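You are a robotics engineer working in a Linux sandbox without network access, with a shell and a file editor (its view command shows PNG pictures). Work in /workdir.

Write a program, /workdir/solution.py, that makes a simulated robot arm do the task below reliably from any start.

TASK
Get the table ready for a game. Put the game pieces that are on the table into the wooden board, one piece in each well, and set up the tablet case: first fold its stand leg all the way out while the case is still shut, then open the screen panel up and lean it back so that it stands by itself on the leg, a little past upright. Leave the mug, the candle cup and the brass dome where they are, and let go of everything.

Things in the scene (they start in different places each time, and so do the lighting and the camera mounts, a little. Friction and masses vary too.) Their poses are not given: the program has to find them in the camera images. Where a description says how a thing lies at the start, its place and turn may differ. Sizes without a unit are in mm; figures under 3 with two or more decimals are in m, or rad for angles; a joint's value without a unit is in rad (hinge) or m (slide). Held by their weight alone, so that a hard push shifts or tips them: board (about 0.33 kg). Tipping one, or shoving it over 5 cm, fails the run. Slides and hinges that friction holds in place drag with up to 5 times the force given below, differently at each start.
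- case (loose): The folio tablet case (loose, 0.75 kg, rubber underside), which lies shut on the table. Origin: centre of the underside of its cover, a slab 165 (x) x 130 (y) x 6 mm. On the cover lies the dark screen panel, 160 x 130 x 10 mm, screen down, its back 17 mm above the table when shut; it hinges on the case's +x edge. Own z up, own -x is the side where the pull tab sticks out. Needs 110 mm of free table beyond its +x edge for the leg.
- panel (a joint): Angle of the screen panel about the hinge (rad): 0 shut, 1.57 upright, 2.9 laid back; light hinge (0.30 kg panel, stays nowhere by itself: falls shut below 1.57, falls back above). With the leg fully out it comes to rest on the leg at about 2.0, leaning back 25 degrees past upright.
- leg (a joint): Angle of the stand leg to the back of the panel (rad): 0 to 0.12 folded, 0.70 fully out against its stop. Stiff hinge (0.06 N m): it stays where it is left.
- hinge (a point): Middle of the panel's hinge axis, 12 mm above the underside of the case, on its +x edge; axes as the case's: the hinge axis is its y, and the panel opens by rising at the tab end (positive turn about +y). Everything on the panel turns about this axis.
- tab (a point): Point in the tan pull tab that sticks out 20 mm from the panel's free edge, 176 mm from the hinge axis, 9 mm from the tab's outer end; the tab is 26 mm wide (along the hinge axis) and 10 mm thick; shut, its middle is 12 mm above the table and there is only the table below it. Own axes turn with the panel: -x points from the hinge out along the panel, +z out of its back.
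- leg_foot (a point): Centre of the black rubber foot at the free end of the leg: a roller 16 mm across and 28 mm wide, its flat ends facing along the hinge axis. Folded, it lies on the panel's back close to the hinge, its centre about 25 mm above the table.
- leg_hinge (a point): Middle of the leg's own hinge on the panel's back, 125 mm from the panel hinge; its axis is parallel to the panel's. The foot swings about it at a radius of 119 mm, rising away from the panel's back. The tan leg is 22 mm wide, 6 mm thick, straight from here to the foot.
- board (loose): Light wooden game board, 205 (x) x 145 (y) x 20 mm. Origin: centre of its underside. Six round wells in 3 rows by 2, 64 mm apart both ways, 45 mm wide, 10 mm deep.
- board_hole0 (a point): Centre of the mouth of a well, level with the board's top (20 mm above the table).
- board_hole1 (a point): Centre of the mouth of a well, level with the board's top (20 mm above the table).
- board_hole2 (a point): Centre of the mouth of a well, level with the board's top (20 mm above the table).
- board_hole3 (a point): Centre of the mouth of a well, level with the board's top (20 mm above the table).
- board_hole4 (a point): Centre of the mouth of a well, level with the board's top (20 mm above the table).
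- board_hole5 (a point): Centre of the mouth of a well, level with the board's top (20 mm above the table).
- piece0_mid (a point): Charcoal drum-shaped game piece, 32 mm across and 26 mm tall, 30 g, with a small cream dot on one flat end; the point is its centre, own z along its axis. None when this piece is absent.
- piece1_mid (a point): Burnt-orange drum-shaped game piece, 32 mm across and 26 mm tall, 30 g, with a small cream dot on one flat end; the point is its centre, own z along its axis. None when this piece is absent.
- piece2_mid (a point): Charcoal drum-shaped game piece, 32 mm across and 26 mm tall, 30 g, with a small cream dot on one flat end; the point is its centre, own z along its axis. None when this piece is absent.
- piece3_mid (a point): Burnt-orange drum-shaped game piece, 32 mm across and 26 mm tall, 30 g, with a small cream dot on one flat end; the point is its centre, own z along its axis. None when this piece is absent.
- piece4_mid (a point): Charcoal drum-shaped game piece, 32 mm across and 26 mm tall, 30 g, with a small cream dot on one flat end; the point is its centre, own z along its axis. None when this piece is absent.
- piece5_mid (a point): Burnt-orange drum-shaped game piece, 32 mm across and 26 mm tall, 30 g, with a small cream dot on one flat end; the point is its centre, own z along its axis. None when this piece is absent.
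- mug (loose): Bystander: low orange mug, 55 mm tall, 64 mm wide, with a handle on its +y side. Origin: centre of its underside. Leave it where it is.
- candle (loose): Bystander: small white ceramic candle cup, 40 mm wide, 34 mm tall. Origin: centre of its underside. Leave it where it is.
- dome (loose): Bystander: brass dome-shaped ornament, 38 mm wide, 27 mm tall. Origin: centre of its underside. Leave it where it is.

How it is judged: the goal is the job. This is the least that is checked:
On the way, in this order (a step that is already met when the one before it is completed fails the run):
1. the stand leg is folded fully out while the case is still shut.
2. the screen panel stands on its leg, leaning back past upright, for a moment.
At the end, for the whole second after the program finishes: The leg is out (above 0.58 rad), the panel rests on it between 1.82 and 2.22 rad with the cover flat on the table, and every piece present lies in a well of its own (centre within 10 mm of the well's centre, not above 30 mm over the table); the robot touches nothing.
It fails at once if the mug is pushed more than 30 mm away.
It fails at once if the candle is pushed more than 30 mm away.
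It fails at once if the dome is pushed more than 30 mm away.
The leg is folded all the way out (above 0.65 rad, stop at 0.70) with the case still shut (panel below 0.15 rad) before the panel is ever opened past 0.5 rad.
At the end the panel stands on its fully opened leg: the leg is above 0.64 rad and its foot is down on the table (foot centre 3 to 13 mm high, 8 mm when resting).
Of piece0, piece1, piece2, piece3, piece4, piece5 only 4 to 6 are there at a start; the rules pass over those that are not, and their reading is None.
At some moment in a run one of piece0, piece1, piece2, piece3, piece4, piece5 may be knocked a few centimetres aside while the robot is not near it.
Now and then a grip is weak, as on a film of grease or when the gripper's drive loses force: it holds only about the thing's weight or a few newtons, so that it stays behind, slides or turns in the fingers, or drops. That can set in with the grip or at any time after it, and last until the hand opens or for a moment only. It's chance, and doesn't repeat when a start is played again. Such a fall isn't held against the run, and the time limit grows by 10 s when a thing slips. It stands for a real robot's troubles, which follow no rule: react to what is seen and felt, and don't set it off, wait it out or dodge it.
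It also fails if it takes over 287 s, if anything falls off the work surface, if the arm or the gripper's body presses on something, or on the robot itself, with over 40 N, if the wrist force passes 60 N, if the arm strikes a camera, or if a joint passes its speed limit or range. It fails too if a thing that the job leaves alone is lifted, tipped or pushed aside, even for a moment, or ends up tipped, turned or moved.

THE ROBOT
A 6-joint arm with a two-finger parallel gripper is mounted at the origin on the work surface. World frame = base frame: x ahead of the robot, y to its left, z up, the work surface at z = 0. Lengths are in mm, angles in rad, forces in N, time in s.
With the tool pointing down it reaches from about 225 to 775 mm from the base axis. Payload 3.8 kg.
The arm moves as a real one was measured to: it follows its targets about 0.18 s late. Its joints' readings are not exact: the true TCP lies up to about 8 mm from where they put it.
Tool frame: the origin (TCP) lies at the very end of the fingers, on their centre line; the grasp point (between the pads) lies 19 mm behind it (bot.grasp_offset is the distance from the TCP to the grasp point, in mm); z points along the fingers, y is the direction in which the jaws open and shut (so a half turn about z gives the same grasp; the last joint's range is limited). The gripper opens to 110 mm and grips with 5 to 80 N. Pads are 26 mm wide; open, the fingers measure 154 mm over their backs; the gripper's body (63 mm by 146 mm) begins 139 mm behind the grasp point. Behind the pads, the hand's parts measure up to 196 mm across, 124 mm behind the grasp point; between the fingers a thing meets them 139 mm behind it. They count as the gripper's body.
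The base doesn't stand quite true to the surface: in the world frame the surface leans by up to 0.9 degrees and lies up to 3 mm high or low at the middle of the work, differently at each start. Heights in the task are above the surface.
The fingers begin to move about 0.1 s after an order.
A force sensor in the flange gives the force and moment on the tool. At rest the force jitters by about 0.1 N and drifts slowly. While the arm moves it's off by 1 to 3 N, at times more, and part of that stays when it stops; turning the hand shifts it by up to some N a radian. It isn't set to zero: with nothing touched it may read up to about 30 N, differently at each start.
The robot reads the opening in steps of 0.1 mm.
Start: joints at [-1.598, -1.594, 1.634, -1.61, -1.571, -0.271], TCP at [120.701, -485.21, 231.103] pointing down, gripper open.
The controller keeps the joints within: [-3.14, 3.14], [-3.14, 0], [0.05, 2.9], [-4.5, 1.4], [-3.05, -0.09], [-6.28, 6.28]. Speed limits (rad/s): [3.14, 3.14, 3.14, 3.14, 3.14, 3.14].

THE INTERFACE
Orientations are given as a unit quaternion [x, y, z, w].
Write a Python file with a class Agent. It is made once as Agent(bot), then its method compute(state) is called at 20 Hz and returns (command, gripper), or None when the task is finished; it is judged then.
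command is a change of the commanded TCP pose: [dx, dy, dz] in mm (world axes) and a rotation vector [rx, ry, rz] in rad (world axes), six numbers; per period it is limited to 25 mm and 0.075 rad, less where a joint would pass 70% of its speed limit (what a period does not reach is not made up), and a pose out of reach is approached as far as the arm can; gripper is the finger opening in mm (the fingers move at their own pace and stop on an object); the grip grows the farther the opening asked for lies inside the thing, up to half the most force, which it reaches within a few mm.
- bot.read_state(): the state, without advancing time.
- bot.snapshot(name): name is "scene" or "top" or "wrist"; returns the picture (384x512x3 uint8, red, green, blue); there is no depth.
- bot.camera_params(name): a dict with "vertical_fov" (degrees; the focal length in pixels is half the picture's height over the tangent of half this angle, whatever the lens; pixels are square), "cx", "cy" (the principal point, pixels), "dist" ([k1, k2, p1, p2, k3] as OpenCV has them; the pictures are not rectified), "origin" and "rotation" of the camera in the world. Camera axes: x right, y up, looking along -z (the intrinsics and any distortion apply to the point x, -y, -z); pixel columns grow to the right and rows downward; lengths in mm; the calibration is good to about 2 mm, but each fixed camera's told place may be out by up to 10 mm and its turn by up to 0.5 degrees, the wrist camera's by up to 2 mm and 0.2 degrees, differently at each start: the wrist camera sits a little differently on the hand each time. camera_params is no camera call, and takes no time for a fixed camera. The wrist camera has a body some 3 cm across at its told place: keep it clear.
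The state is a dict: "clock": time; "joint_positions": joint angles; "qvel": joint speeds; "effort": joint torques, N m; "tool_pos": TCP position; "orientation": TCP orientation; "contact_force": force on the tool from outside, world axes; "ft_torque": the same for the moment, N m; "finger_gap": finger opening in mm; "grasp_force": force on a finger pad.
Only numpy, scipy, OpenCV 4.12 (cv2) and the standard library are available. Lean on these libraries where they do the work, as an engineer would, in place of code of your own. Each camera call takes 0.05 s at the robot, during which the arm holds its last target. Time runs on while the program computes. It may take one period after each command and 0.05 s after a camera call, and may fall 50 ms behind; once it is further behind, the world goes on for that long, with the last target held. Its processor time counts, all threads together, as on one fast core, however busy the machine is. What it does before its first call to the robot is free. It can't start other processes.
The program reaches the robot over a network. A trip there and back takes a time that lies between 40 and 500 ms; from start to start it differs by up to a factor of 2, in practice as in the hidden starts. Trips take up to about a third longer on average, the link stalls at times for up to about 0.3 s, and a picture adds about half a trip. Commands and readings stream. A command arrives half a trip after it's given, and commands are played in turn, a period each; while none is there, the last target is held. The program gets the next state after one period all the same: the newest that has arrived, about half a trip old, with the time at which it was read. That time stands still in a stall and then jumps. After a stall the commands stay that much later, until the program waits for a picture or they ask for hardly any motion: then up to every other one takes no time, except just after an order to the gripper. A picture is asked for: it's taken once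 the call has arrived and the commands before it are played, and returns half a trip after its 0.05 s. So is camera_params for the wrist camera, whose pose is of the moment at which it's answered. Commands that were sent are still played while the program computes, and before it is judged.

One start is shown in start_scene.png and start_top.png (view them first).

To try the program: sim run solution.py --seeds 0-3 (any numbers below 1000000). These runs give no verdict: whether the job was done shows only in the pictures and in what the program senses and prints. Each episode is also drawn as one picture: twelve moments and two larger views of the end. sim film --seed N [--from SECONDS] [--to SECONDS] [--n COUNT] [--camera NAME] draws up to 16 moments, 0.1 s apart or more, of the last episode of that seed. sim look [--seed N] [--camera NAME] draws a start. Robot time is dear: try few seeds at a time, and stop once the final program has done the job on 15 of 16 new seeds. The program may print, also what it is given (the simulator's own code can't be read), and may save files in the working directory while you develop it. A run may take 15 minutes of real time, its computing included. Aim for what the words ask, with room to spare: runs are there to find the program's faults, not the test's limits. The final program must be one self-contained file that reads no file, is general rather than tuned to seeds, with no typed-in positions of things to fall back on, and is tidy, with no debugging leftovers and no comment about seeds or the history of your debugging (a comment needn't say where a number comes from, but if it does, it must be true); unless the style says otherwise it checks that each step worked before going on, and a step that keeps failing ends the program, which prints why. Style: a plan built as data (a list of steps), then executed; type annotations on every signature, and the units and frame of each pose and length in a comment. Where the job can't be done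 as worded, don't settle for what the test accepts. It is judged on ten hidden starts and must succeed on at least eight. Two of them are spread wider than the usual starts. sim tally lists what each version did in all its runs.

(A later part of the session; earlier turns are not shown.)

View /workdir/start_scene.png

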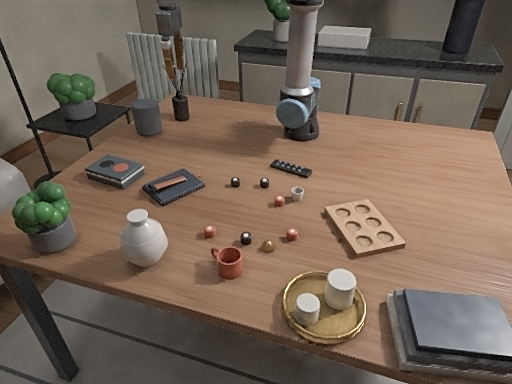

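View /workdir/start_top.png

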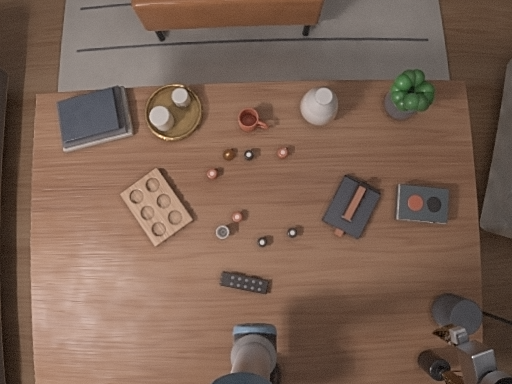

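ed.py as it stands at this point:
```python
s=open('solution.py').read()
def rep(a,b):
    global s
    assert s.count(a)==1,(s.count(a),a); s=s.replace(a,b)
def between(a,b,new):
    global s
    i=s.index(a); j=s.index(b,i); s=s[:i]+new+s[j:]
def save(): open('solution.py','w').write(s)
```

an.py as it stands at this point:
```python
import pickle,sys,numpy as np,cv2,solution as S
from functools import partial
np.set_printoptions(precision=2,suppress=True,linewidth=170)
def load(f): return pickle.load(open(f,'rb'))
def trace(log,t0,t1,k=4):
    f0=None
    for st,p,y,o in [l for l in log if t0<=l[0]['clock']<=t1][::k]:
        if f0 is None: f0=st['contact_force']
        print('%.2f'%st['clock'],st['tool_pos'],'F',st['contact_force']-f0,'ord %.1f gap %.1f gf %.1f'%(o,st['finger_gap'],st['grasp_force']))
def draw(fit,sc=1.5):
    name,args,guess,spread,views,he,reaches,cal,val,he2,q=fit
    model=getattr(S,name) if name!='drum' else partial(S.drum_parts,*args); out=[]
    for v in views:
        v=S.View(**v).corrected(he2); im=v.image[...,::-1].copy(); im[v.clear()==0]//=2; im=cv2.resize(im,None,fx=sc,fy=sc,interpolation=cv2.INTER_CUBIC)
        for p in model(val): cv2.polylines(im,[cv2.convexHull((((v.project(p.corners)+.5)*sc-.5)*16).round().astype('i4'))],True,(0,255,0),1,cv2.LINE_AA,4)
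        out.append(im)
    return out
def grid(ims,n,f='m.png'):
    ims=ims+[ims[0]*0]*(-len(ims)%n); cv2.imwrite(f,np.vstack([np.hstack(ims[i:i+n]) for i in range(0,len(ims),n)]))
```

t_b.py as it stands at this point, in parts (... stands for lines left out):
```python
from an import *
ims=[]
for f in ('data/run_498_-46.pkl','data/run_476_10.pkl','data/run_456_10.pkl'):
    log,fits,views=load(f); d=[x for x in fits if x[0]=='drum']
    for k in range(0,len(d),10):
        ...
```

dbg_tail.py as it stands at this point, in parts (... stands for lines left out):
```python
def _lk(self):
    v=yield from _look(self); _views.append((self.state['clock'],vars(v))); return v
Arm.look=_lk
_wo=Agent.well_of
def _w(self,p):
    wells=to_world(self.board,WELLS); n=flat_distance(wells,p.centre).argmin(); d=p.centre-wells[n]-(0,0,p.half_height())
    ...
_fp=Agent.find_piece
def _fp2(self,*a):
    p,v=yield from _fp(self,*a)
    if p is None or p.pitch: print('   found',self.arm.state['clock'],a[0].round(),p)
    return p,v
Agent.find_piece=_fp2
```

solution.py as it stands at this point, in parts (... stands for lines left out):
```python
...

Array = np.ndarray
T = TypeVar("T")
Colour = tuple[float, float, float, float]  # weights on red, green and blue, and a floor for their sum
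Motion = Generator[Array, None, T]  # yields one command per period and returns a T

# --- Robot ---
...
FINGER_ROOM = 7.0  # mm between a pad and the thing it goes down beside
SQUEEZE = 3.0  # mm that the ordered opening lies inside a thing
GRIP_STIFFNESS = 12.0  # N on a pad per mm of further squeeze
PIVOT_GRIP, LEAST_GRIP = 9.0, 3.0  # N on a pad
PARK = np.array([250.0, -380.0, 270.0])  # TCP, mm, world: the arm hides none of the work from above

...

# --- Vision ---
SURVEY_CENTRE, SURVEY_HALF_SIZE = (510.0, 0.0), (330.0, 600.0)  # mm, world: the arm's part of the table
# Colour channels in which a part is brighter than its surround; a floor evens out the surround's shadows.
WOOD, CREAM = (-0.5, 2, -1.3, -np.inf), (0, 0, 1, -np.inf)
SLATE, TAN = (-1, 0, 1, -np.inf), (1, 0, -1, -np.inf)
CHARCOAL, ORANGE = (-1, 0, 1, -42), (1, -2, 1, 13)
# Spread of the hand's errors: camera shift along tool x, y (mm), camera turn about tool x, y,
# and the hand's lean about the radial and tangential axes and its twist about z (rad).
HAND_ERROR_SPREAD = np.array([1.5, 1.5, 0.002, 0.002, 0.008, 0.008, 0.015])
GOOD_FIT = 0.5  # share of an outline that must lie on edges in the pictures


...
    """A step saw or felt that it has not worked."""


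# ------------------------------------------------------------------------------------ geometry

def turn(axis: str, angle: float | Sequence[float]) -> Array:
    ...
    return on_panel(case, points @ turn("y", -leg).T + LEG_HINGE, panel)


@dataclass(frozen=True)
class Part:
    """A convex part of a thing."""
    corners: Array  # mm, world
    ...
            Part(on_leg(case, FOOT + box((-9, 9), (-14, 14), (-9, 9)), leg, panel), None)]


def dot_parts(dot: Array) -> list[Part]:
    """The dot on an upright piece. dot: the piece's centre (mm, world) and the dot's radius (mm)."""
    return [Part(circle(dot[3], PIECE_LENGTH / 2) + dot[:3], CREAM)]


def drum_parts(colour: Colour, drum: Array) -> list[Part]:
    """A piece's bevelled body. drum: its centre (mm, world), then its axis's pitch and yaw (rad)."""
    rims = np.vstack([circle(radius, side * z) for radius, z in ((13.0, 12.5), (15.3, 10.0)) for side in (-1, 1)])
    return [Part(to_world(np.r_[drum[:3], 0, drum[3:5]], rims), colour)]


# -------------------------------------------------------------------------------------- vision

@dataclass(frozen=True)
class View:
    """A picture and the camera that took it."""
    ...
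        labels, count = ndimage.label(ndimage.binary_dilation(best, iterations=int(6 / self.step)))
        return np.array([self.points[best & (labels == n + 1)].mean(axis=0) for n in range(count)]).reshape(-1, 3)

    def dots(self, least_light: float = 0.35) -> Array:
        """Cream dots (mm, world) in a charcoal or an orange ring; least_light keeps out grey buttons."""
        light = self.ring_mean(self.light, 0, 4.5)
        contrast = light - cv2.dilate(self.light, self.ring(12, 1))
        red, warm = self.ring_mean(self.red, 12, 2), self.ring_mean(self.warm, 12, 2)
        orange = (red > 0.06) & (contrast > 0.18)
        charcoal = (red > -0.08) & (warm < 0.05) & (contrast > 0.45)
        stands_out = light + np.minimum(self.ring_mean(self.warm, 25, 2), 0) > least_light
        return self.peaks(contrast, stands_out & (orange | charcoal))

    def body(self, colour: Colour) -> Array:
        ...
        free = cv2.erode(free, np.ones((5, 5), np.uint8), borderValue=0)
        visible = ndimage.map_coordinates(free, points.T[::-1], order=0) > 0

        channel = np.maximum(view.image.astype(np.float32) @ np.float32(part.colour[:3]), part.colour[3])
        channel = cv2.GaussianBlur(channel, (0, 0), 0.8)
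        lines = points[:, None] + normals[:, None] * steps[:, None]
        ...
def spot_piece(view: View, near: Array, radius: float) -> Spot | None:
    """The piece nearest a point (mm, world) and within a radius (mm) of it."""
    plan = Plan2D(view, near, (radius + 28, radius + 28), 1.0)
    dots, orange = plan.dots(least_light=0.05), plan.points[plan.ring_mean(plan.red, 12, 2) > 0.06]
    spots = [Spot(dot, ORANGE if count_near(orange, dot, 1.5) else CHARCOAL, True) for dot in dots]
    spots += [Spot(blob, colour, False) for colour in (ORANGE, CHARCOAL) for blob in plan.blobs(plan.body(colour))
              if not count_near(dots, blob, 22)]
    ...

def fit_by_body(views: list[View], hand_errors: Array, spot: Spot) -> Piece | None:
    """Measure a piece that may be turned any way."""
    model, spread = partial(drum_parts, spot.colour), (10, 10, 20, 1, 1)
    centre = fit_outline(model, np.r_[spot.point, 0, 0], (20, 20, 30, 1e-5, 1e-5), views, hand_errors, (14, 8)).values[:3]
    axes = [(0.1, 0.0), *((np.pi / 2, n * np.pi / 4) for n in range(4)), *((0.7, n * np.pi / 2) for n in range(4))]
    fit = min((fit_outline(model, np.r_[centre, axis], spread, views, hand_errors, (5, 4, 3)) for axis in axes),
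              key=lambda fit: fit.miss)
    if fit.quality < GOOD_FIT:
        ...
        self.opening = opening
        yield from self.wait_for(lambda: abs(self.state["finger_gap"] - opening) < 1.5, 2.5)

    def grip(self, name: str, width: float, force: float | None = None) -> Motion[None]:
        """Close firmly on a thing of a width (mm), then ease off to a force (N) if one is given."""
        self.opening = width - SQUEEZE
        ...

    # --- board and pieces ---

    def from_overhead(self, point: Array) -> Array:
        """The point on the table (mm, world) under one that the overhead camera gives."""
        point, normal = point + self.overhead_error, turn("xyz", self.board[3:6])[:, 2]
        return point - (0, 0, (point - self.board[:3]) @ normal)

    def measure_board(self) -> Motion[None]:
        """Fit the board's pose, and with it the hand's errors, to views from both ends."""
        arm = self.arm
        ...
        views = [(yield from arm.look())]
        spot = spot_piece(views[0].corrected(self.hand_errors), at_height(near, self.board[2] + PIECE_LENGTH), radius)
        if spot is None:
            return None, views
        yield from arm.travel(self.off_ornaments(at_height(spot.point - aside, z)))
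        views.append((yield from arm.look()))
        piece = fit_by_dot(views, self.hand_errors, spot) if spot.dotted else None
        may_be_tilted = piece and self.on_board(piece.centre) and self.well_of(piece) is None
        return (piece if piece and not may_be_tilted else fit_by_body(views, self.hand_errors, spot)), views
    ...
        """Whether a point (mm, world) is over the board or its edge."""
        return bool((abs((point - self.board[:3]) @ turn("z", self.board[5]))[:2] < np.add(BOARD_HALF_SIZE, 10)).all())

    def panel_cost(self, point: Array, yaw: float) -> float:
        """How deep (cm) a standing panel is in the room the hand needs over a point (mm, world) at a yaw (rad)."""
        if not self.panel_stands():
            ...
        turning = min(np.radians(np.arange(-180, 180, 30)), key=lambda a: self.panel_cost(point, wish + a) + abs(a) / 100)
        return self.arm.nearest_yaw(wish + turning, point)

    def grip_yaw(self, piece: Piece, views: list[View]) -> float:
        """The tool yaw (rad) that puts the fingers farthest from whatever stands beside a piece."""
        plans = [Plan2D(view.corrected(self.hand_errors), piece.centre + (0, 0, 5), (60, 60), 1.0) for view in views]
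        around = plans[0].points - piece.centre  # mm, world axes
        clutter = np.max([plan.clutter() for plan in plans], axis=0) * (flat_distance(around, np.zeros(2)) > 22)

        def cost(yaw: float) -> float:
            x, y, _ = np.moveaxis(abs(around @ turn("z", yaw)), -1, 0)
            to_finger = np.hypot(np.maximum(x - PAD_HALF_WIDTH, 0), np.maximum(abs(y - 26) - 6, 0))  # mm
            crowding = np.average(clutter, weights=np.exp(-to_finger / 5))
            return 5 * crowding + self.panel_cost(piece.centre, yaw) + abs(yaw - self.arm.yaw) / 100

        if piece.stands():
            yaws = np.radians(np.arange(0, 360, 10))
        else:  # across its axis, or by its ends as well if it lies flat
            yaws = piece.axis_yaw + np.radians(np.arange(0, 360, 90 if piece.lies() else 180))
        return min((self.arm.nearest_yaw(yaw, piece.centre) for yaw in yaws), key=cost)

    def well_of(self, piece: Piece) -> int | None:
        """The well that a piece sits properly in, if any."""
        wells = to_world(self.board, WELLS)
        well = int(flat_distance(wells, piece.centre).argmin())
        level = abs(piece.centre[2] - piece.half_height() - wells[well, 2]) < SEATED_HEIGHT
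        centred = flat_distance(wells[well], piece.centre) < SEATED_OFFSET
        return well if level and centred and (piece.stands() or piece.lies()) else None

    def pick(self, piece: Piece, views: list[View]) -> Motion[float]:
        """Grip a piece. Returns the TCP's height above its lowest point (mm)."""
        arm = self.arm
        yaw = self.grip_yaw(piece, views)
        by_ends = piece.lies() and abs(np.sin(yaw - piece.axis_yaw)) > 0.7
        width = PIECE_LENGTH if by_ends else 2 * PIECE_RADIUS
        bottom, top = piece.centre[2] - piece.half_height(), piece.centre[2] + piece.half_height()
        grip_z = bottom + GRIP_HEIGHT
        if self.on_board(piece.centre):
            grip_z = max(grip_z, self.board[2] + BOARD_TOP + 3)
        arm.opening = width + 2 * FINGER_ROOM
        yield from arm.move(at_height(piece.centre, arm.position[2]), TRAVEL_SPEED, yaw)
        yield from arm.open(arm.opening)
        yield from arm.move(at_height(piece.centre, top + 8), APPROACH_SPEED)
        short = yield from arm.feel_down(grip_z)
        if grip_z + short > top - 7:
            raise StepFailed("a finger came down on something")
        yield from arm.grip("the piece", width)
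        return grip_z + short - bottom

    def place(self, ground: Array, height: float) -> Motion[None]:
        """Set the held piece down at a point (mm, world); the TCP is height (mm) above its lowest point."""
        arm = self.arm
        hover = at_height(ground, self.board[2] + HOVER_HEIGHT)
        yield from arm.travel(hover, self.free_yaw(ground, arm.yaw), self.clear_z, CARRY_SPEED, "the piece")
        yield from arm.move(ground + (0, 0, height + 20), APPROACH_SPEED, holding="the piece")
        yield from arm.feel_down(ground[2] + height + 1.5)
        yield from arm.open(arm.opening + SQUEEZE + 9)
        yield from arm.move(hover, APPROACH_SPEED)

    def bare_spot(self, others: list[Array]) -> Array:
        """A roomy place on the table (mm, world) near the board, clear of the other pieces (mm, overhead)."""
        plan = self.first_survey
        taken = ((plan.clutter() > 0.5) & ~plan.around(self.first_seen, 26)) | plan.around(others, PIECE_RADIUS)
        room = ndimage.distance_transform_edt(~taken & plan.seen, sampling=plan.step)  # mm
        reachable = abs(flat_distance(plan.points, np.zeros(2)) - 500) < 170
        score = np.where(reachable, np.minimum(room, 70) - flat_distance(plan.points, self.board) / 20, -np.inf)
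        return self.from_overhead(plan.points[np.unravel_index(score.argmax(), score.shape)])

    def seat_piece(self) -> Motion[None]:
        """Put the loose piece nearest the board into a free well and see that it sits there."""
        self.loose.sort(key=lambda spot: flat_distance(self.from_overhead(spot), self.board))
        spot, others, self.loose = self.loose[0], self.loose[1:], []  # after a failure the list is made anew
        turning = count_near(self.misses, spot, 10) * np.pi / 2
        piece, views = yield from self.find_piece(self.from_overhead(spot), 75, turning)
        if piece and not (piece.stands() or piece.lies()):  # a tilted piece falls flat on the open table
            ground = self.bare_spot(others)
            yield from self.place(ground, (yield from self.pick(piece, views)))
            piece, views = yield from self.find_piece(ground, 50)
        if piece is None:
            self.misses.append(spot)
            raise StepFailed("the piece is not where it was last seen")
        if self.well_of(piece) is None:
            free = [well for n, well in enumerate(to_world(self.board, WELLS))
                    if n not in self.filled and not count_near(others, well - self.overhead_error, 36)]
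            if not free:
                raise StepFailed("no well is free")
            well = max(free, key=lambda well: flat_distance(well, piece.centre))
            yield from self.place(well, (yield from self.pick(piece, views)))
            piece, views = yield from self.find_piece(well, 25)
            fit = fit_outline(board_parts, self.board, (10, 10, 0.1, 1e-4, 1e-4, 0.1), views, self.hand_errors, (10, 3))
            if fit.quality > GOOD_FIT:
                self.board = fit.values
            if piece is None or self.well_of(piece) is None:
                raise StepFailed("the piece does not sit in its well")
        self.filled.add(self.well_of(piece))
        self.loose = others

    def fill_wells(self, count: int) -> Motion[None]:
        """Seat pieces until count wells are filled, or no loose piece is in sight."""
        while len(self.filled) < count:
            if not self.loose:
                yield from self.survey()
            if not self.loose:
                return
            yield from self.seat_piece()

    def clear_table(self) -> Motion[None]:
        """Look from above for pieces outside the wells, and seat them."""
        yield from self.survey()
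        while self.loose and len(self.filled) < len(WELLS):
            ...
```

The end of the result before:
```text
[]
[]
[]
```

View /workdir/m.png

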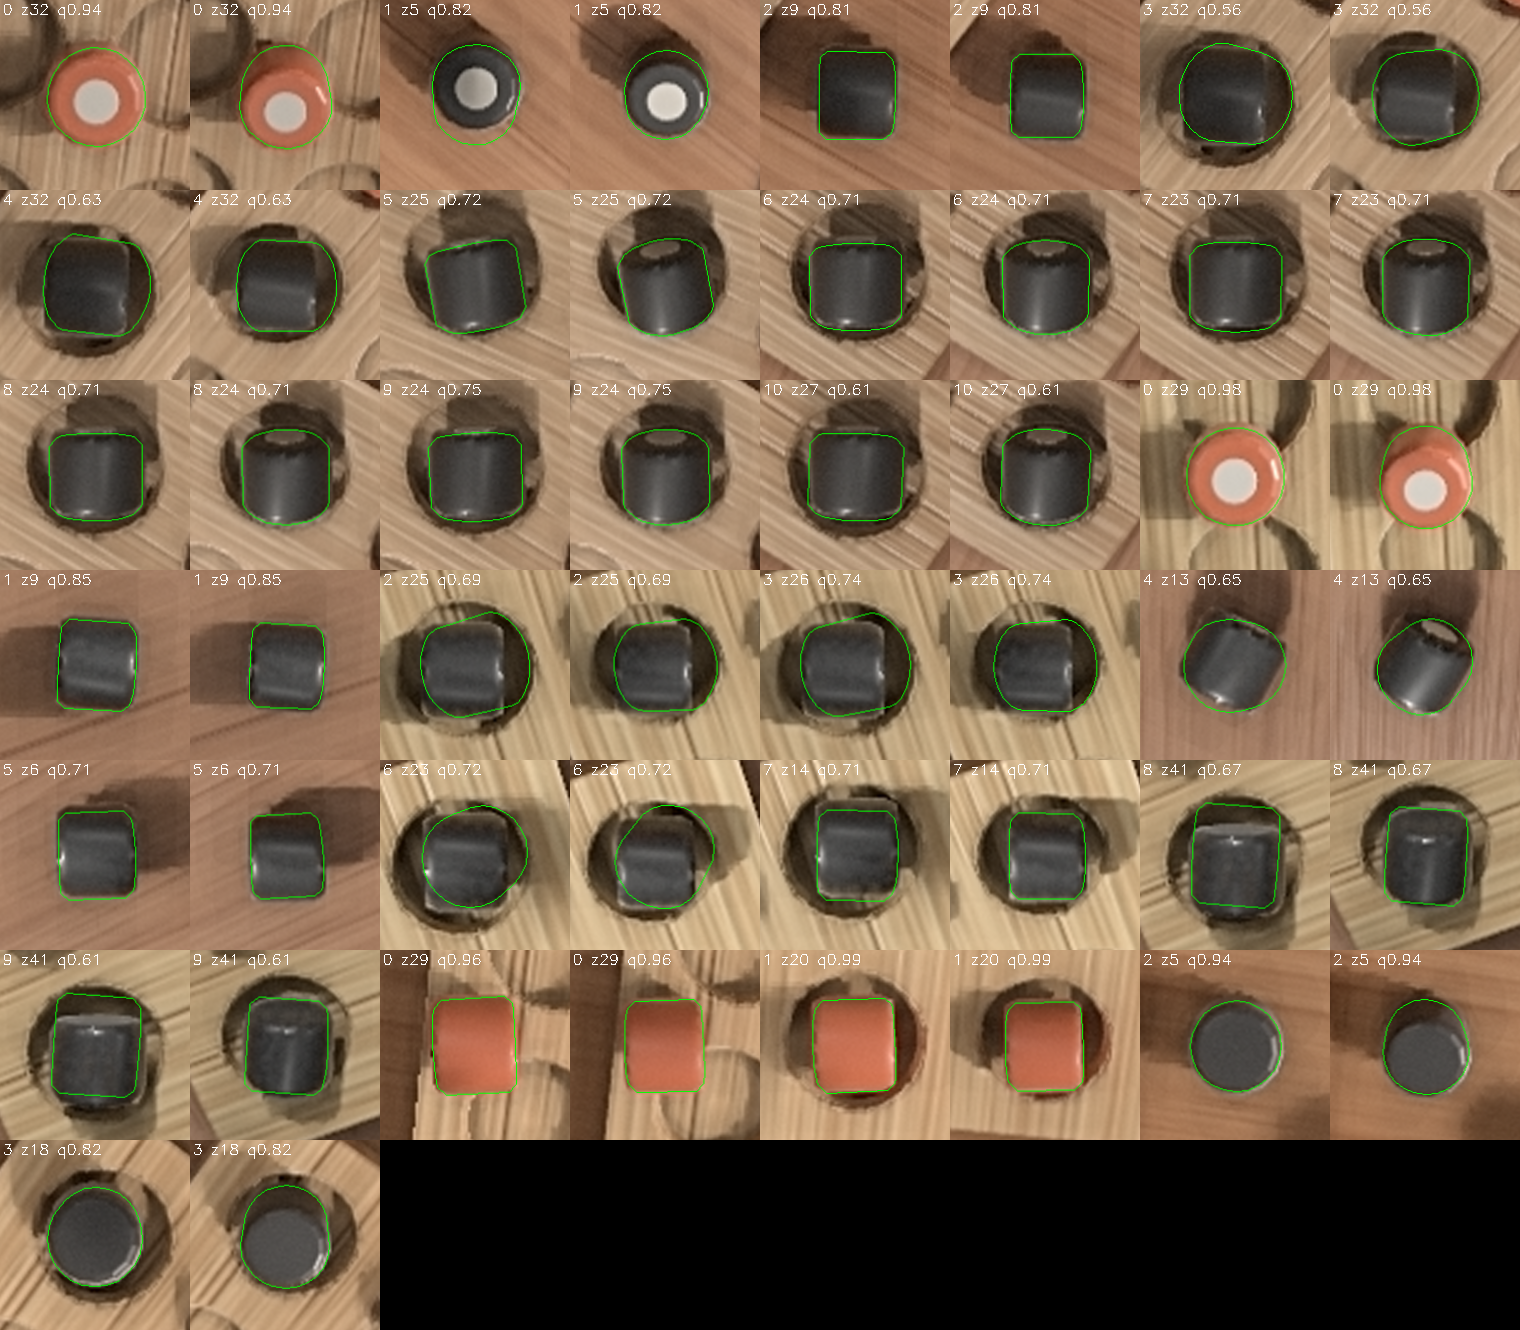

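```bash
cd /workdir; python3 - <<'E'
from ed import *
rep('''Colour = tuple[float, float, float, float]  # weights on red, green and blue, and a floor for their sum
''','''Colour = Callable[[Array], Array]  # RGB picture to a channel in which a part is brighter than its surround
''')
between('''# Colour channels in which''','''# Spread of the hand''','')
rep('''@dataclass(frozen=True)
class Part:''','''def wood(rgb: Array) -> Array:
    """Channel for the board."""
    return rgb @ np.float32((-0.5, 2, -1.3))


def cream(rgb: Array) -> Array:
    """Channel for a piece's dot."""
    return rgb[..., 2]


def tan(rgb: Array) -> Array:
    """Channel for the case's leg and tab."""
    return rgb[..., 0] - rgb[..., 2]


def slate(rgb: Array) -> Array:
    """Channel for the case's body."""
    return -tan(rgb)


def charcoal(rgb: Array) -> Array:
    """Channel for a charcoal piece, blind to shadows."""
    return np.clip(250 * slate(rgb) / cv2.GaussianBlur(rgb[..., 0] + rgb[..., 2] + 6, (0, 0), 1.5), -55, 0)


def orange(rgb: Array) -> Array:
    """Channel for an orange piece."""
    return np.maximum(rgb @ np.float32((1, -2, 1)), 13)


@dataclass(frozen=True)
class Part:''')
between('''        channel = np.maximum(view''','''        lines = ''','''        channel = cv2.GaussianBlur(part.colour(view.image.astype(np.float32)), (0, 0), 0.8)
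''')
import re,ed
s=ed.s
s=s.replace("orange = (red >","in_orange = (red >").replace("charcoal = (red >","in_charcoal = (red >").replace("(orange | charcoal)","(in_orange | in_charcoal)")
s=s.replace("dots, orange = plan","dots, reddish = plan").replace("count_near(orange,","count_near(reddish,")
for n in "WOOD CREAM SLATE TAN CHARCOAL ORANGE".split(): s=re.sub(r'\b%s\b'%n,n.lower(),s)
s=s.replace("colour == orange","colour is orange")
ed.s=s
between('''def drum_parts(''','''# ------------''','''def drum_parts(colour: Colour, drum: Array) -> list[Part]:
    """A piece's body. drum: centre (mm, world), its axis's pitch and yaw (rad), and what blur takes off it (mm)."""
    rims = np.vstack([circle(radius - drum[5], side * (z - drum[5]))
                      for radius, z in ((13.5, 13.0), (16.0, 10.5)) for side in (-1, 1)])
    return [Part(to_world(np.r_[drum[:3], 0, drum[3:5]], rims), colour)]


''')
rep("(10, 10, 20, 1, 1)","(10, 10, 20, 1, 1, 0.3)")
rep("np.r_[spot.point, 0, 0], (20, 20, 30, 1e-5, 1e-5)","np.r_[spot.point, 0, 0, 1], (20, 20, 30, 1e-5, 1e-5, 1)")
rep("np.r_[centre, axis]","np.r_[centre, axis, 1]")
save()
E
cat > t_c.py <<'E'
import sys,pickle,numpy as np,cv2,solution as S
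from an import grid
np.set_printoptions(precision=1,suppress=True,linewidth=170)
truth={'data/run_498_-46.pkl':[33,13,16,26,26,None,26,26,26,26,26],'data/run_476_10.pkl':[33,16,26,26,16,16,26,26,None,None],'data/run_456_10.pkl':[36,26,13,23]}
cases=[]
for f,tr in truth.items():
    log,fits,views=pickle.load(open(f,'rb')); d=[x for x in fits if x[0]=='drum']; b=fits[0][8]
    for k,t in zip(range(0,len(d),10),tr): cases.append((d[k],b,t))
pickle.dump(cases,open('data/cases.pkl','wb'))
fo=S.fit_outline; allf=[]
def f2(*a,**k):
    r=fo(*a,**k); allf.append(r); return r
S.fit_outline=f2
ims=[]
for n,(x,b,t) in enumerate(cases):
    vs=[S.View(**v) for v in x[4]]; allf.clear()
    p=S.fit_by_body(vs,x[5],S.Spot(x[2][:3],S.orange if x[1][0][0]==1 else S.charcoal,False)); f=min(allf[1:],key=lambda f:f.miss)
    c=(f.values[:3]-b[:3])@S.turn('xyz',b[3:6]); w=S.WELLS[S.flat_distance(S.WELLS,c).argmin()]
    print(n,t,'z %.1f'%c[2],(c-w)[:2] if t in(26,23,None) else '','pitch %.2f shrink %.1f q %.2f'%(np.arccos(abs(np.cos(f.values[3]))),f.values[5],f.quality))
    for v in vs:
        v=v.corrected(x[5]); c=v.project(f.values[:3]); im=cv2.resize(v.image[...,::-1],None,fx=2.5,fy=2.5,interpolation=cv2.INTER_CUBIC)
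        cv2.polylines(im,[cv2.convexHull(((v.project(S.drum_parts(0,f.values)[0].corners)+.5)*2.5-.5).round().astype('i4'))],True,(0,255,0),1)
        im=cv2.getRectSubPix(im,(190,190),c*2.5); cv2.putText(im,str(n),(2,14),0,.5,(255,255,255)); ims.append(im)
grid(ims,8)
E
python3 t_c.py
```

View /workdir/m.png

```text
0 33 z 30.7  pitch 0.11 shrink 0.8 q 0.94
1 13 z 22.5  pitch 0.46 shrink 3.6 q 1.00
2 16 z 25.9  pitch 1.52 shrink 4.0 q 0.88
3 26 z 39.1 [3.9 2.2] pitch 1.45 shrink 3.6 q 0.85
4 26 z 30.5 [ 0.3 -0.3] pitch 1.00 shrink 3.0 q 0.84
5 None z 25.4 [ 6.8 -7.4] pitch 1.50 shrink 2.1 q 0.72
6 26 z 25.9 [ 3.  -6.8] pitch 1.50 shrink 2.3 q 0.74
7 26 z 23.9 [ 3.1 -6.9] pitch 1.50 shrink 2.1 q 0.79
8 26 z 26.7 [ 5.  -4.4] pitch 1.54 shrink 2.0 q 0.75
9 26 z 28.7 [ 3.7 -2.8] pitch 1.12 shrink 2.0 q 0.74
10 26 z 34.3 [ 2.1 -3.7] pitch 1.02 shrink 3.3 q 0.70
11 33 z 32.2  pitch 0.10 shrink 1.0 q 0.98
12 16 z 18.9  pitch 1.11 shrink 3.1 q 1.00
13 26 z 34.3 [ 3.  -0.9] pitch 1.06 shrink 3.1 q 0.85
14 26 z 28.8 [ 2.1 -0.6] pitch 1.53 shrink 2.8 q 0.81
15 16 z 23.6  pitch 1.03 shrink 3.8 q 0.83
16 16 z 22.6  pitch 0.96 shrink 3.5 q 0.98
17 26 z 35.6 [-3.7  1.5] pitch 1.54 shrink 3.3 q 0.81
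18 26 z 36.1 [-4.   1.6] pitch 1.52 shrink 3.3 q 0.84
19 None z 19.4 [-0.1  0.3] pitch 1.57 shrink 1.1 q 0.72
20 None z 18.3 [-0.3  0.4] pitch 1.54 shrink 1.1 q 0.75
21 36 z 36.9  pitch 1.46 shrink 1.0 q 1.00
22 26 z 26.4 [ 0.4 -0.8] pitch 1.43 shrink 0.9 q 1.00
23 13 z 23.1  pitch 0.30 shrink 2.4 q 0.92
24 23 z 31.0 [-0.4  1.3] pitch 0.54 shrink 3.0 q 0.90
```

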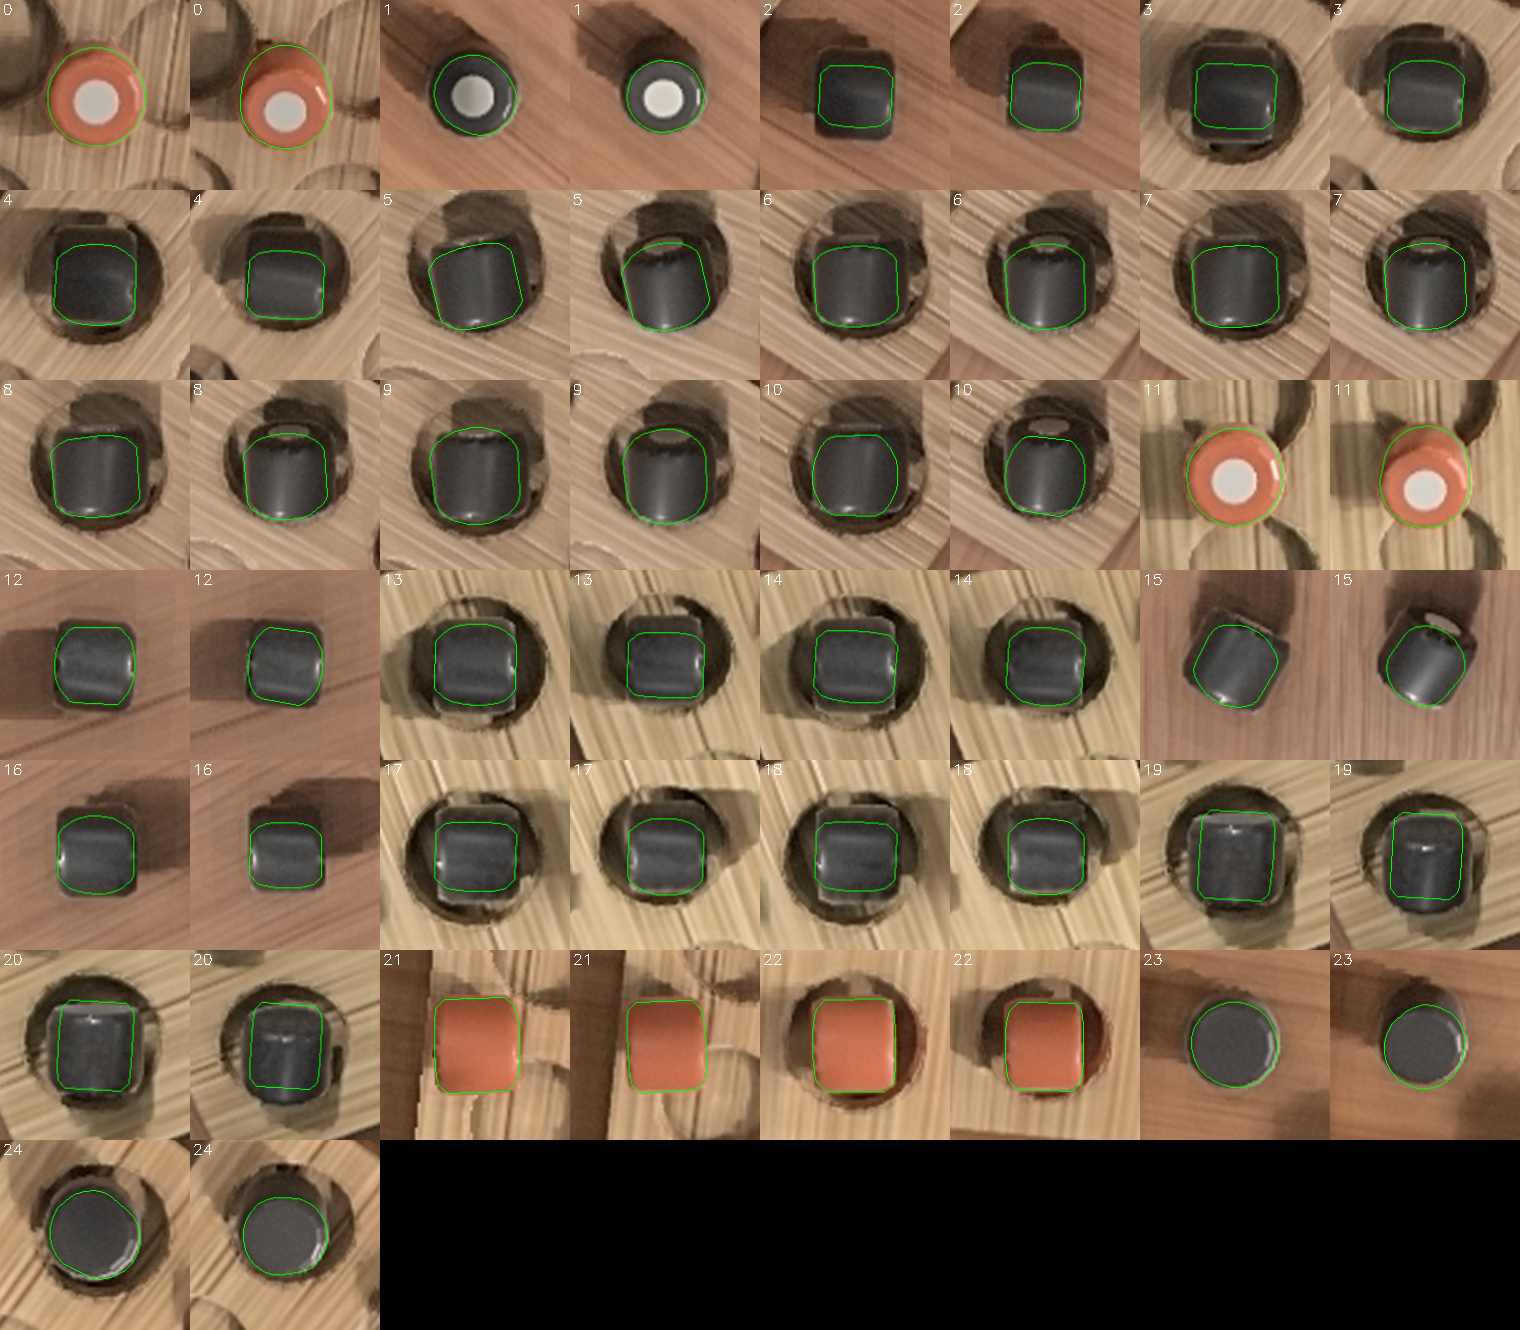

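```bash
cd /workdir; python3 - <<'E'
from ed import *
between('''    """Channel for a charcoal piece''','''def orange(''','''    """Channel for a charcoal piece, with the shadows round it evened out."""
    return np.maximum(slate(rgb), -32)


''')
between('''@dataclass(frozen=True)
class Piece''','''# ------------''','''@dataclass(frozen=True)
class Piece:
    """A piece as the wrist camera found it."""
    base: Array  # mm, world: under its centre, level with its lowest point
    dot_up: bool  # measured exactly, by its dot; otherwise its height is only assumed
    axis_yaw: float | None = None  # rad, world, if it is on its side


def spot_piece(view: View, near: Array, radius: float) -> tuple[Array, Colour] | None:
    """Point (mm, world, level with near) and colour of the piece seen nearest a point, within a radius (mm)."""
    plan = Plan2D(view, near, (radius + 28, radius + 28), 1.0)
    dots, reddish = plan.dots(10.5, 0.05), plan.points[plan.ring_mean(plan.red, 12, 2) > 0.06]
    spots = [(dot, orange if count_near(reddish, dot, 1.5) else charcoal) for dot in dots]
    spots += [(blob, colour) for colour in (orange, charcoal) for blob in plan.blobs(plan.body(colour))
              if not count_near(dots, blob, 22)]
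    return min((spot for spot in spots if flat_distance(spot[0], near) < radius),
               key=lambda spot: flat_distance(spot[0], near), default=None)


def fit_by_dot(views: list[View], hand_errors: Array, point: Array) -> Piece | None:
    """Measure a piece whose dot is near a point (mm, world)."""
    fit = fit_outline(dot_parts, np.r_[point, DOT_RADIUS], (10, 10, 20, 1), views, hand_errors, (12, 6, 3))
    is_dot = fit.quality > 0.7 and abs(fit.values[3] - DOT_RADIUS) < 0.9
    return Piece(fit.values[:3] - (0, 0, PIECE_LENGTH), True) if is_dot else None


def fit_by_body(views: list[View], hand_errors: Array, base: Array, colour: Colour) -> Piece | None:
    """Measure a piece that is upside down or on its side near a point (mm, world) of what it rests on."""
    ways = [(PIECE_LENGTH / 2, 0.0, 0.0), *((PIECE_RADIUS, np.pi / 2, n * np.pi / 6) for n in range(6))]
    fits = [fit_outline(partial(drum_parts, colour), np.r_[base + (0, 0, height), pitch, yaw],
                        (10, 10, 1e-3, 1e-5, 1), views, hand_errors, (10, 5, 3)) for height, pitch, yaw in ways]
    fit = min(fits, key=lambda fit: fit.miss)
    if fit.quality < ROUGH_FIT:
        return None
    return Piece(at_height(fit.values, base[2]), False, None if fit is fits[0] else fit.values[4])


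''')
between('''def dot_parts(''','''# ------------''','''def dot_parts(dot: Array) -> list[Part]:
    """The dot on an upright piece. dot: its centre (mm, world) and its radius (mm)."""
    return [Part(circle(dot[3], 0) + dot[:3], cream)]


def drum_parts(colour: Colour, drum: Array) -> list[Part]:
    """A piece's body as far as its colour reaches. drum: centre (mm, world), its axis's pitch and yaw (rad)."""
    rims = np.vstack([circle(radius, side * z) for radius, z in ((12.7, 12.2), (15.0, 9.8)) for side in (-1, 1)])
    return [Part(to_world(np.r_[drum[:3], 0, drum[3:5]], rims), colour)]


''')
rep("GOOD_FIT = 0.5  # share","GOOD_FIT, ROUGH_FIT = 0.5, 0.35  # share")
rep('''    def dots(self, least_light: float = 0.35) -> Array:
        """Cream dots (mm, world) in a charcoal or an orange ring; least_light keeps out grey buttons."""''','''    def dots(self, radius: float = 12.0, least_light: float = 0.35) -> Array:
        """Cream dots (mm, world) in a charcoal or orange ring of a radius (mm); least_light keeps out grey buttons."""''')
rep("cv2.dilate(self.light, self.ring(12, 1))","cv2.dilate(self.light, self.ring(radius, 1))")
rep("at_height(spot.point - aside, z)","at_height(point - aside, z)")
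rep('''            return None, views
''','''            return None, views
        point, colour = spot
''')
between('''        piece = fit_by_dot(views''','''    def panel_cost(''','''        piece = fit_by_dot(views, self.hand_errors, point)
        if piece is None:
            height = WELL_FLOOR + 3 if self.on_board(point) else 0.0  # on the board: in a well, or higher
            piece = fit_by_body(views, self.hand_errors, self.on_table(point) + (0, 0, height), colour)
        return piece, views

    def on_board(self, points: Array) -> Array:
        """Whether points (mm, world) are over the board."""
        return (abs((points - self.board[:3]) @ turn("z", self.board[5]))[..., :2] < BOARD_HALF_SIZE).all(axis=-1)

''')
between('''    def from_overhead(''','''    def measure_board(''','''    def on_table(self, point: Array) -> Array:
        """The point of the table, taken as the board's plane, under a point (mm, world)."""
        return point - (0, 0, (point - self.board[:3]) @ turn("xyz", self.board[3:6])[:, 2])

    def from_overhead(self, point: Array) -> Array:
        """The point of the table (mm, world) under one that the overhead camera gives."""
        return self.on_table(point + self.overhead_error)

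''')
between('''    def grip_yaw(''','''    def fill_wells(''','''    def grip_yaw(self, piece: Piece, views: list[View]) -> float:
        """The tool yaw (rad) that puts the fingers farthest from whatever stands beside a piece."""
        centre = piece.base + (0, 0, 18)
        plans = [Plan2D(view.corrected(self.hand_errors), centre, (60, 60), 1.0) for view in views]
        points = plans[0].points
        clutter = np.max([plan.clutter() for plan in plans], axis=0)
        if self.on_board(centre):
            clutter = np.any([plan.body(colour) for plan in plans for colour in (orange, charcoal)], axis=0)
        else:
            clutter[self.on_board(points)] = 1
        clutter = clutter * (flat_distance(points, centre) > PIECE_RADIUS + 6)

        def cost(yaw: float) -> float:
            x, y, _ = np.moveaxis(abs((points - centre) @ turn("z", yaw)), -1, 0)
            to_finger = np.hypot(np.maximum(x - PAD_HALF_WIDTH, 0), np.maximum(abs(y - 26) - 6, 0))  # mm
            crowding = np.average(clutter, weights=np.exp(-to_finger / 5))
            return 5 * crowding + self.panel_cost(centre, yaw) + abs(yaw - self.arm.yaw) / 100

        yaws = np.radians(np.arange(0, 360, 10)) if piece.axis_yaw is None else piece.axis_yaw + np.arange(4) * np.pi / 2
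        return min((self.arm.nearest_yaw(yaw, centre) for yaw in yaws), key=cost)

    def well_of(self, piece: Piece) -> int | None:
        """The well on whose floor a piece is seen to stand, dot up, if any."""
        offsets = to_world(self.board, WELLS) - piece.base
        seated = (np.hypot(offsets[:, 0], offsets[:, 1]) < SEATED_OFFSET) & (abs(offsets[:, 2]) < SEATED_HEIGHT)
        return int(seated.argmax()) if piece.dot_up and seated.any() else None

    def pick(self, piece: Piece, views: list[View]) -> Motion[float]:
        """Grip a piece. Returns the TCP's height above its base (mm)."""
        arm = self.arm
        yaw, base = self.grip_yaw(piece, views), piece.base
        certain = piece.dot_up and not self.on_board(base)  # on the board it may be tilted
        arm.opening = 2 * (PIECE_RADIUS + FINGER_ROOM + (0 if certain else 3))
        yield from arm.move(at_height(base, arm.position[2]), TRAVEL_SPEED, yaw)
        yield from arm.open(arm.opening)
        yield from arm.move(base + (0, 0, PIECE_LENGTH + (8 if certain else 16)), APPROACH_SPEED)
        short = yield from arm.feel_down(base[2] + GRIP_HEIGHT)
        if short > 7:
            raise StepFailed("a finger came down on something")
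        yield from arm.grip("the piece", 2 * PIECE_RADIUS if certain else PIECE_LENGTH, CARRY_GRIP)
        return GRIP_HEIGHT + short

    def place(self, ground: Array, height: float, beyond: float = -1.5) -> Motion[float]:
        """Set the held piece, whose base is height (mm) below the TCP, down at a point (mm, world).

        It is lowered until it touches or is beyond (mm) the ground. Returns how far short it stopped (mm).
        """
        arm = self.arm
        hover = at_height(ground, self.board[2] + HOVER_HEIGHT)
        yield from arm.travel(hover, self.free_yaw(ground, arm.yaw), self.clear_z, CARRY_SPEED, "the piece")
        yield from arm.move(ground + (0, 0, height + 20), APPROACH_SPEED, holding="the piece")
        short = yield from arm.feel_down(ground[2] + height - beyond)
        yield from arm.open(arm.opening + SQUEEZE + 9)
        yield from arm.move(hover, APPROACH_SPEED)
        return short

    def bare_spot(self, others: list[Array]) -> Array:
        """A roomy place on the table (mm, world) near the board, clear of the other pieces (mm, overhead)."""
        plan = self.first_survey
        taken = (plan.clutter() > 0.5) & ~plan.around(self.first_seen, 26)
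        taken |= plan.around(others, PIECE_RADIUS) | self.on_board(plan.points + self.overhead_error) | ~plan.seen
        room = ndimage.distance_transform_edt(~taken, sampling=plan.step)  # mm
        reachable = abs(flat_distance(plan.points, np.zeros(2)) - 500) < 170
        score = np.where(reachable, np.minimum(room, 70) - flat_distance(plan.points, self.board) / 20, -np.inf)
        return self.from_overhead(plan.points[np.unravel_index(score.argmax(), score.shape)])

    def put_in_well(self, piece: Piece, views: list[View], others: list[Array]) -> Motion[int]:
        """Put a piece into a well that none of the others (mm, overhead) blocks, and see that it sits there."""
        wells = to_world(self.board, WELLS)
        free = [n for n, well in enumerate(wells)
                if n not in self.filled and not count_near(others, well - self.overhead_error, 36)]
        if not free:
            raise StepFailed("no well is free")
        n = max(free, key=lambda n: flat_distance(wells[n], piece.base))
        short = yield from self.place(wells[n], (yield from self.pick(piece, views)))
        piece, views = yield from self.find_piece(wells[n], 25)
        fit = fit_outline(board_parts, self.board, (10, 10, 0.1, 1e-4, 1e-4, 0.1), views, self.hand_errors, (10, 3))
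        if fit.quality > GOOD_FIT:
            self.board = fit.values
        if piece is None:
            raise StepFailed("the piece is not seen in its well")
        # Without a dot to measure, it must have gone down to the floor untouched and be seen there.
        seated = self.well_of(piece) == n if piece.dot_up else short < 4 and flat_distance(piece.base, wells[n]) < 10
        if not seated:
            raise StepFailed("the piece does not sit in its well")
        return n

    def seat_piece(self) -> Motion[None]:
        """Get the loose piece nearest the board into a well."""
        self.loose.sort(key=lambda spot: flat_distance(self.from_overhead(spot), self.board))
        spot, others, self.loose = self.loose[0], self.loose[1:], []  # after a failure the list is made anew
        turning = count_near(self.misses, spot, 10) * np.pi / 2
        piece, views = yield from self.find_piece(self.from_overhead(spot), 75, turning)
        if piece and self.on_board(piece.base) and self.well_of(piece) is None:
            ground = self.bare_spot(others)  # it may be tilted; on the open table it comes to rest flat
            yield from self.place(ground, (yield from self.pick(piece, views)), beyond=8)
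            piece, views = yield from self.find_piece(ground, 60)
        if piece is None:
            self.misses.append(spot)
            raise StepFailed("the piece is not where it was last seen")
        well = self.well_of(piece)
        self.filled.add((yield from self.put_in_well(piece, views, others)) if well is None else well)
        self.loose = others

''')
rep("PIVOT_GRIP, LEAST_GRIP = 9.0, 3.0","CARRY_GRIP, PIVOT_GRIP, LEAST_GRIP = 27.0, 9.0, 3.0")
between('''    def grip(self''','''    def look(''','''    def grip(self, name: str, width: float, force: float) -> Motion[None]:
        """Close firmly on a thing at least width (mm) wide, then ease off to no more than a force (N)."""
        self.opening = width - SQUEEZE
        yield from self.wait_for(lambda: self.state["finger_gap"] < width + 1.5 or self.state["grasp_force"] > 5, 1.5)
        yield from self.wait(0.4)
        if self.state["grasp_force"] > force:
            drive = max(self.opening, self.state["finger_gap"] - 1)  # farther inside, the force no longer grows
            self.opening = drive + (self.state["grasp_force"] - force) / GRIP_STIFFNESS
            yield from self.wait(0.7)
        if self.state["grasp_force"] < LEAST_GRIP:
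            raise StepFailed(f"the fingers have no grip on {name}")

''')
save()
d=open('dbg_tail.py').read()
i=d.index("_wo=Agent.well_of"); j=d.index("_la=Arm")
d=d[:i]+d[j:]
d=d.replace("    if p is None or p.pitch: print('   found',self.arm.state['clock'],a[0].round(),p)\n","""    if p is None or not p.dot_up: print('   found',self.arm.state['clock'],a[0].round(),p)
    if p and self.on_board(p.base):
        w=to_world(self.board,WELLS); n=flat_distance(w,p.base).argmin(); print('   seat',n,(p.base-w[n]).round(1))
""")
d+='''
_gr=Arm.grip
def _g(self,name,w,f):
    yield from _gr(self,name,w,f)
    if name!='the piece' or w<30 or abs(self.state['grasp_force']-24)>3: print('   grip',name,round(self.opening,1),round(self.state['finger_gap'],1),round(self.state['grasp_force'],1))
Arm.grip=_g
'''
open('dbg_tail.py','w').write(d)
E
cat > t_c.py <<'E'
import sys,pickle,numpy as np,cv2,solution as S
from an import grid
np.set_printoptions(precision=1,suppress=True,linewidth=170)
cases=pickle.load(open('data/cases.pkl','rb'))
fo=S.fit_outline; allf=[]
def f2(*a,**k):
    r=fo(*a,**k); allf.append(r); return r
S.fit_outline=f2
ims=[]
for n,(x,b,t) in enumerate(cases):
    vs=[S.View(**v) for v in x[4]]; a=S.Agent.__new__(S.Agent); a.board=b
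    pt,col=S.spot_piece(vs[0].corrected(x[5]),x[2][:3],25); d=S.fit_by_dot(vs,x[5],pt); allf.clear()
    p=S.fit_by_body(vs,x[5],a.on_table(pt)+(0,0,13*a.on_board(pt)),col); f=min(allf,key=lambda f:f.miss)
    c=(f.values[:3]-b[:3])@S.turn('xyz',b[3:6]); w=S.WELLS[S.flat_distance(S.WELLS,c).argmin()]
    print(n,t,col.__name__,bool(d),(c-w)[:2] if t in(26,23,None) else '','pitch %.2f q %.2f'%(f.values[3],f.quality))
    for v in vs:
        v=v.corrected(x[5]); c=v.project(f.values[:3]); im=cv2.resize(v.image[...,::-1],None,fx=2.5,fy=2.5,interpolation=cv2.INTER_CUBIC)
        cv2.polylines(im,[cv2.convexHull(((v.project(S.drum_parts(0,f.values)[0].corners)+.5)*2.5-.5).round().astype('i4'))],True,(0,255,0),1)
        im=cv2.getRectSubPix(im,(190,190),c*2.5); cv2.putText(im,str(n),(2,14),0,.5,(255,255,255)); ims.append(im)
grid(ims,8)
E
python3 t_c.py
```

View /workdir/m.png

```text
0 33 orange True  pitch -0.00 q 0.92
1 13 charcoal True  pitch -0.00 q 0.69
2 16 charcoal False  pitch 1.57 q 0.66
3 26 charcoal False [2.3 1.8] pitch 1.57 q 0.59
4 26 charcoal False [3.3 2.4] pitch 1.57 q 0.60
5 None charcoal False [ 6.5 -4.6] pitch -0.00 q 0.48
6 26 charcoal False [ 2.4 -4.4] pitch 0.00 q 0.48
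7 26 charcoal False [ 2.6 -4.5] pitch 0.00 q 0.48
8 26 charcoal False [ 4.9 -2.2] pitch -0.00 q 0.52
9 26 charcoal False [ 5.  -2.2] pitch -0.00 q 0.60
10 26 charcoal False [ 2.3 -3.3] pitch -0.00 q 0.52
11 33 orange True  pitch -0.00 q 0.75
12 16 charcoal False  pitch 1.57 q 0.71
13 26 charcoal False [ 4.2 -0.9] pitch 1.57 q 0.63
14 26 charcoal False [ 4.2 -1. ] pitch 1.57 q 0.68
15 16 charcoal False  pitch 1.57 q 0.62
16 16 charcoal False  pitch 1.57 q 0.66
17 26 charcoal False [-4.9  2.6] pitch 1.57 q 0.62
18 26 charcoal False [-4.9  2.5] pitch 1.57 q 0.63
19 None charcoal False [-0.3  0.7] pitch -0.00 q 0.67
20 None charcoal False [-0.7 -1.6] pitch 1.57 q 0.66
21 36 orange False  pitch 1.57 q 0.62
22 26 orange False [ 1.1 -0.3] pitch 1.57 q 0.99
23 13 charcoal False  pitch -0.00 q 0.75
24 23 charcoal False [-0.3  2.3] pitch -0.00 q 0.67
```

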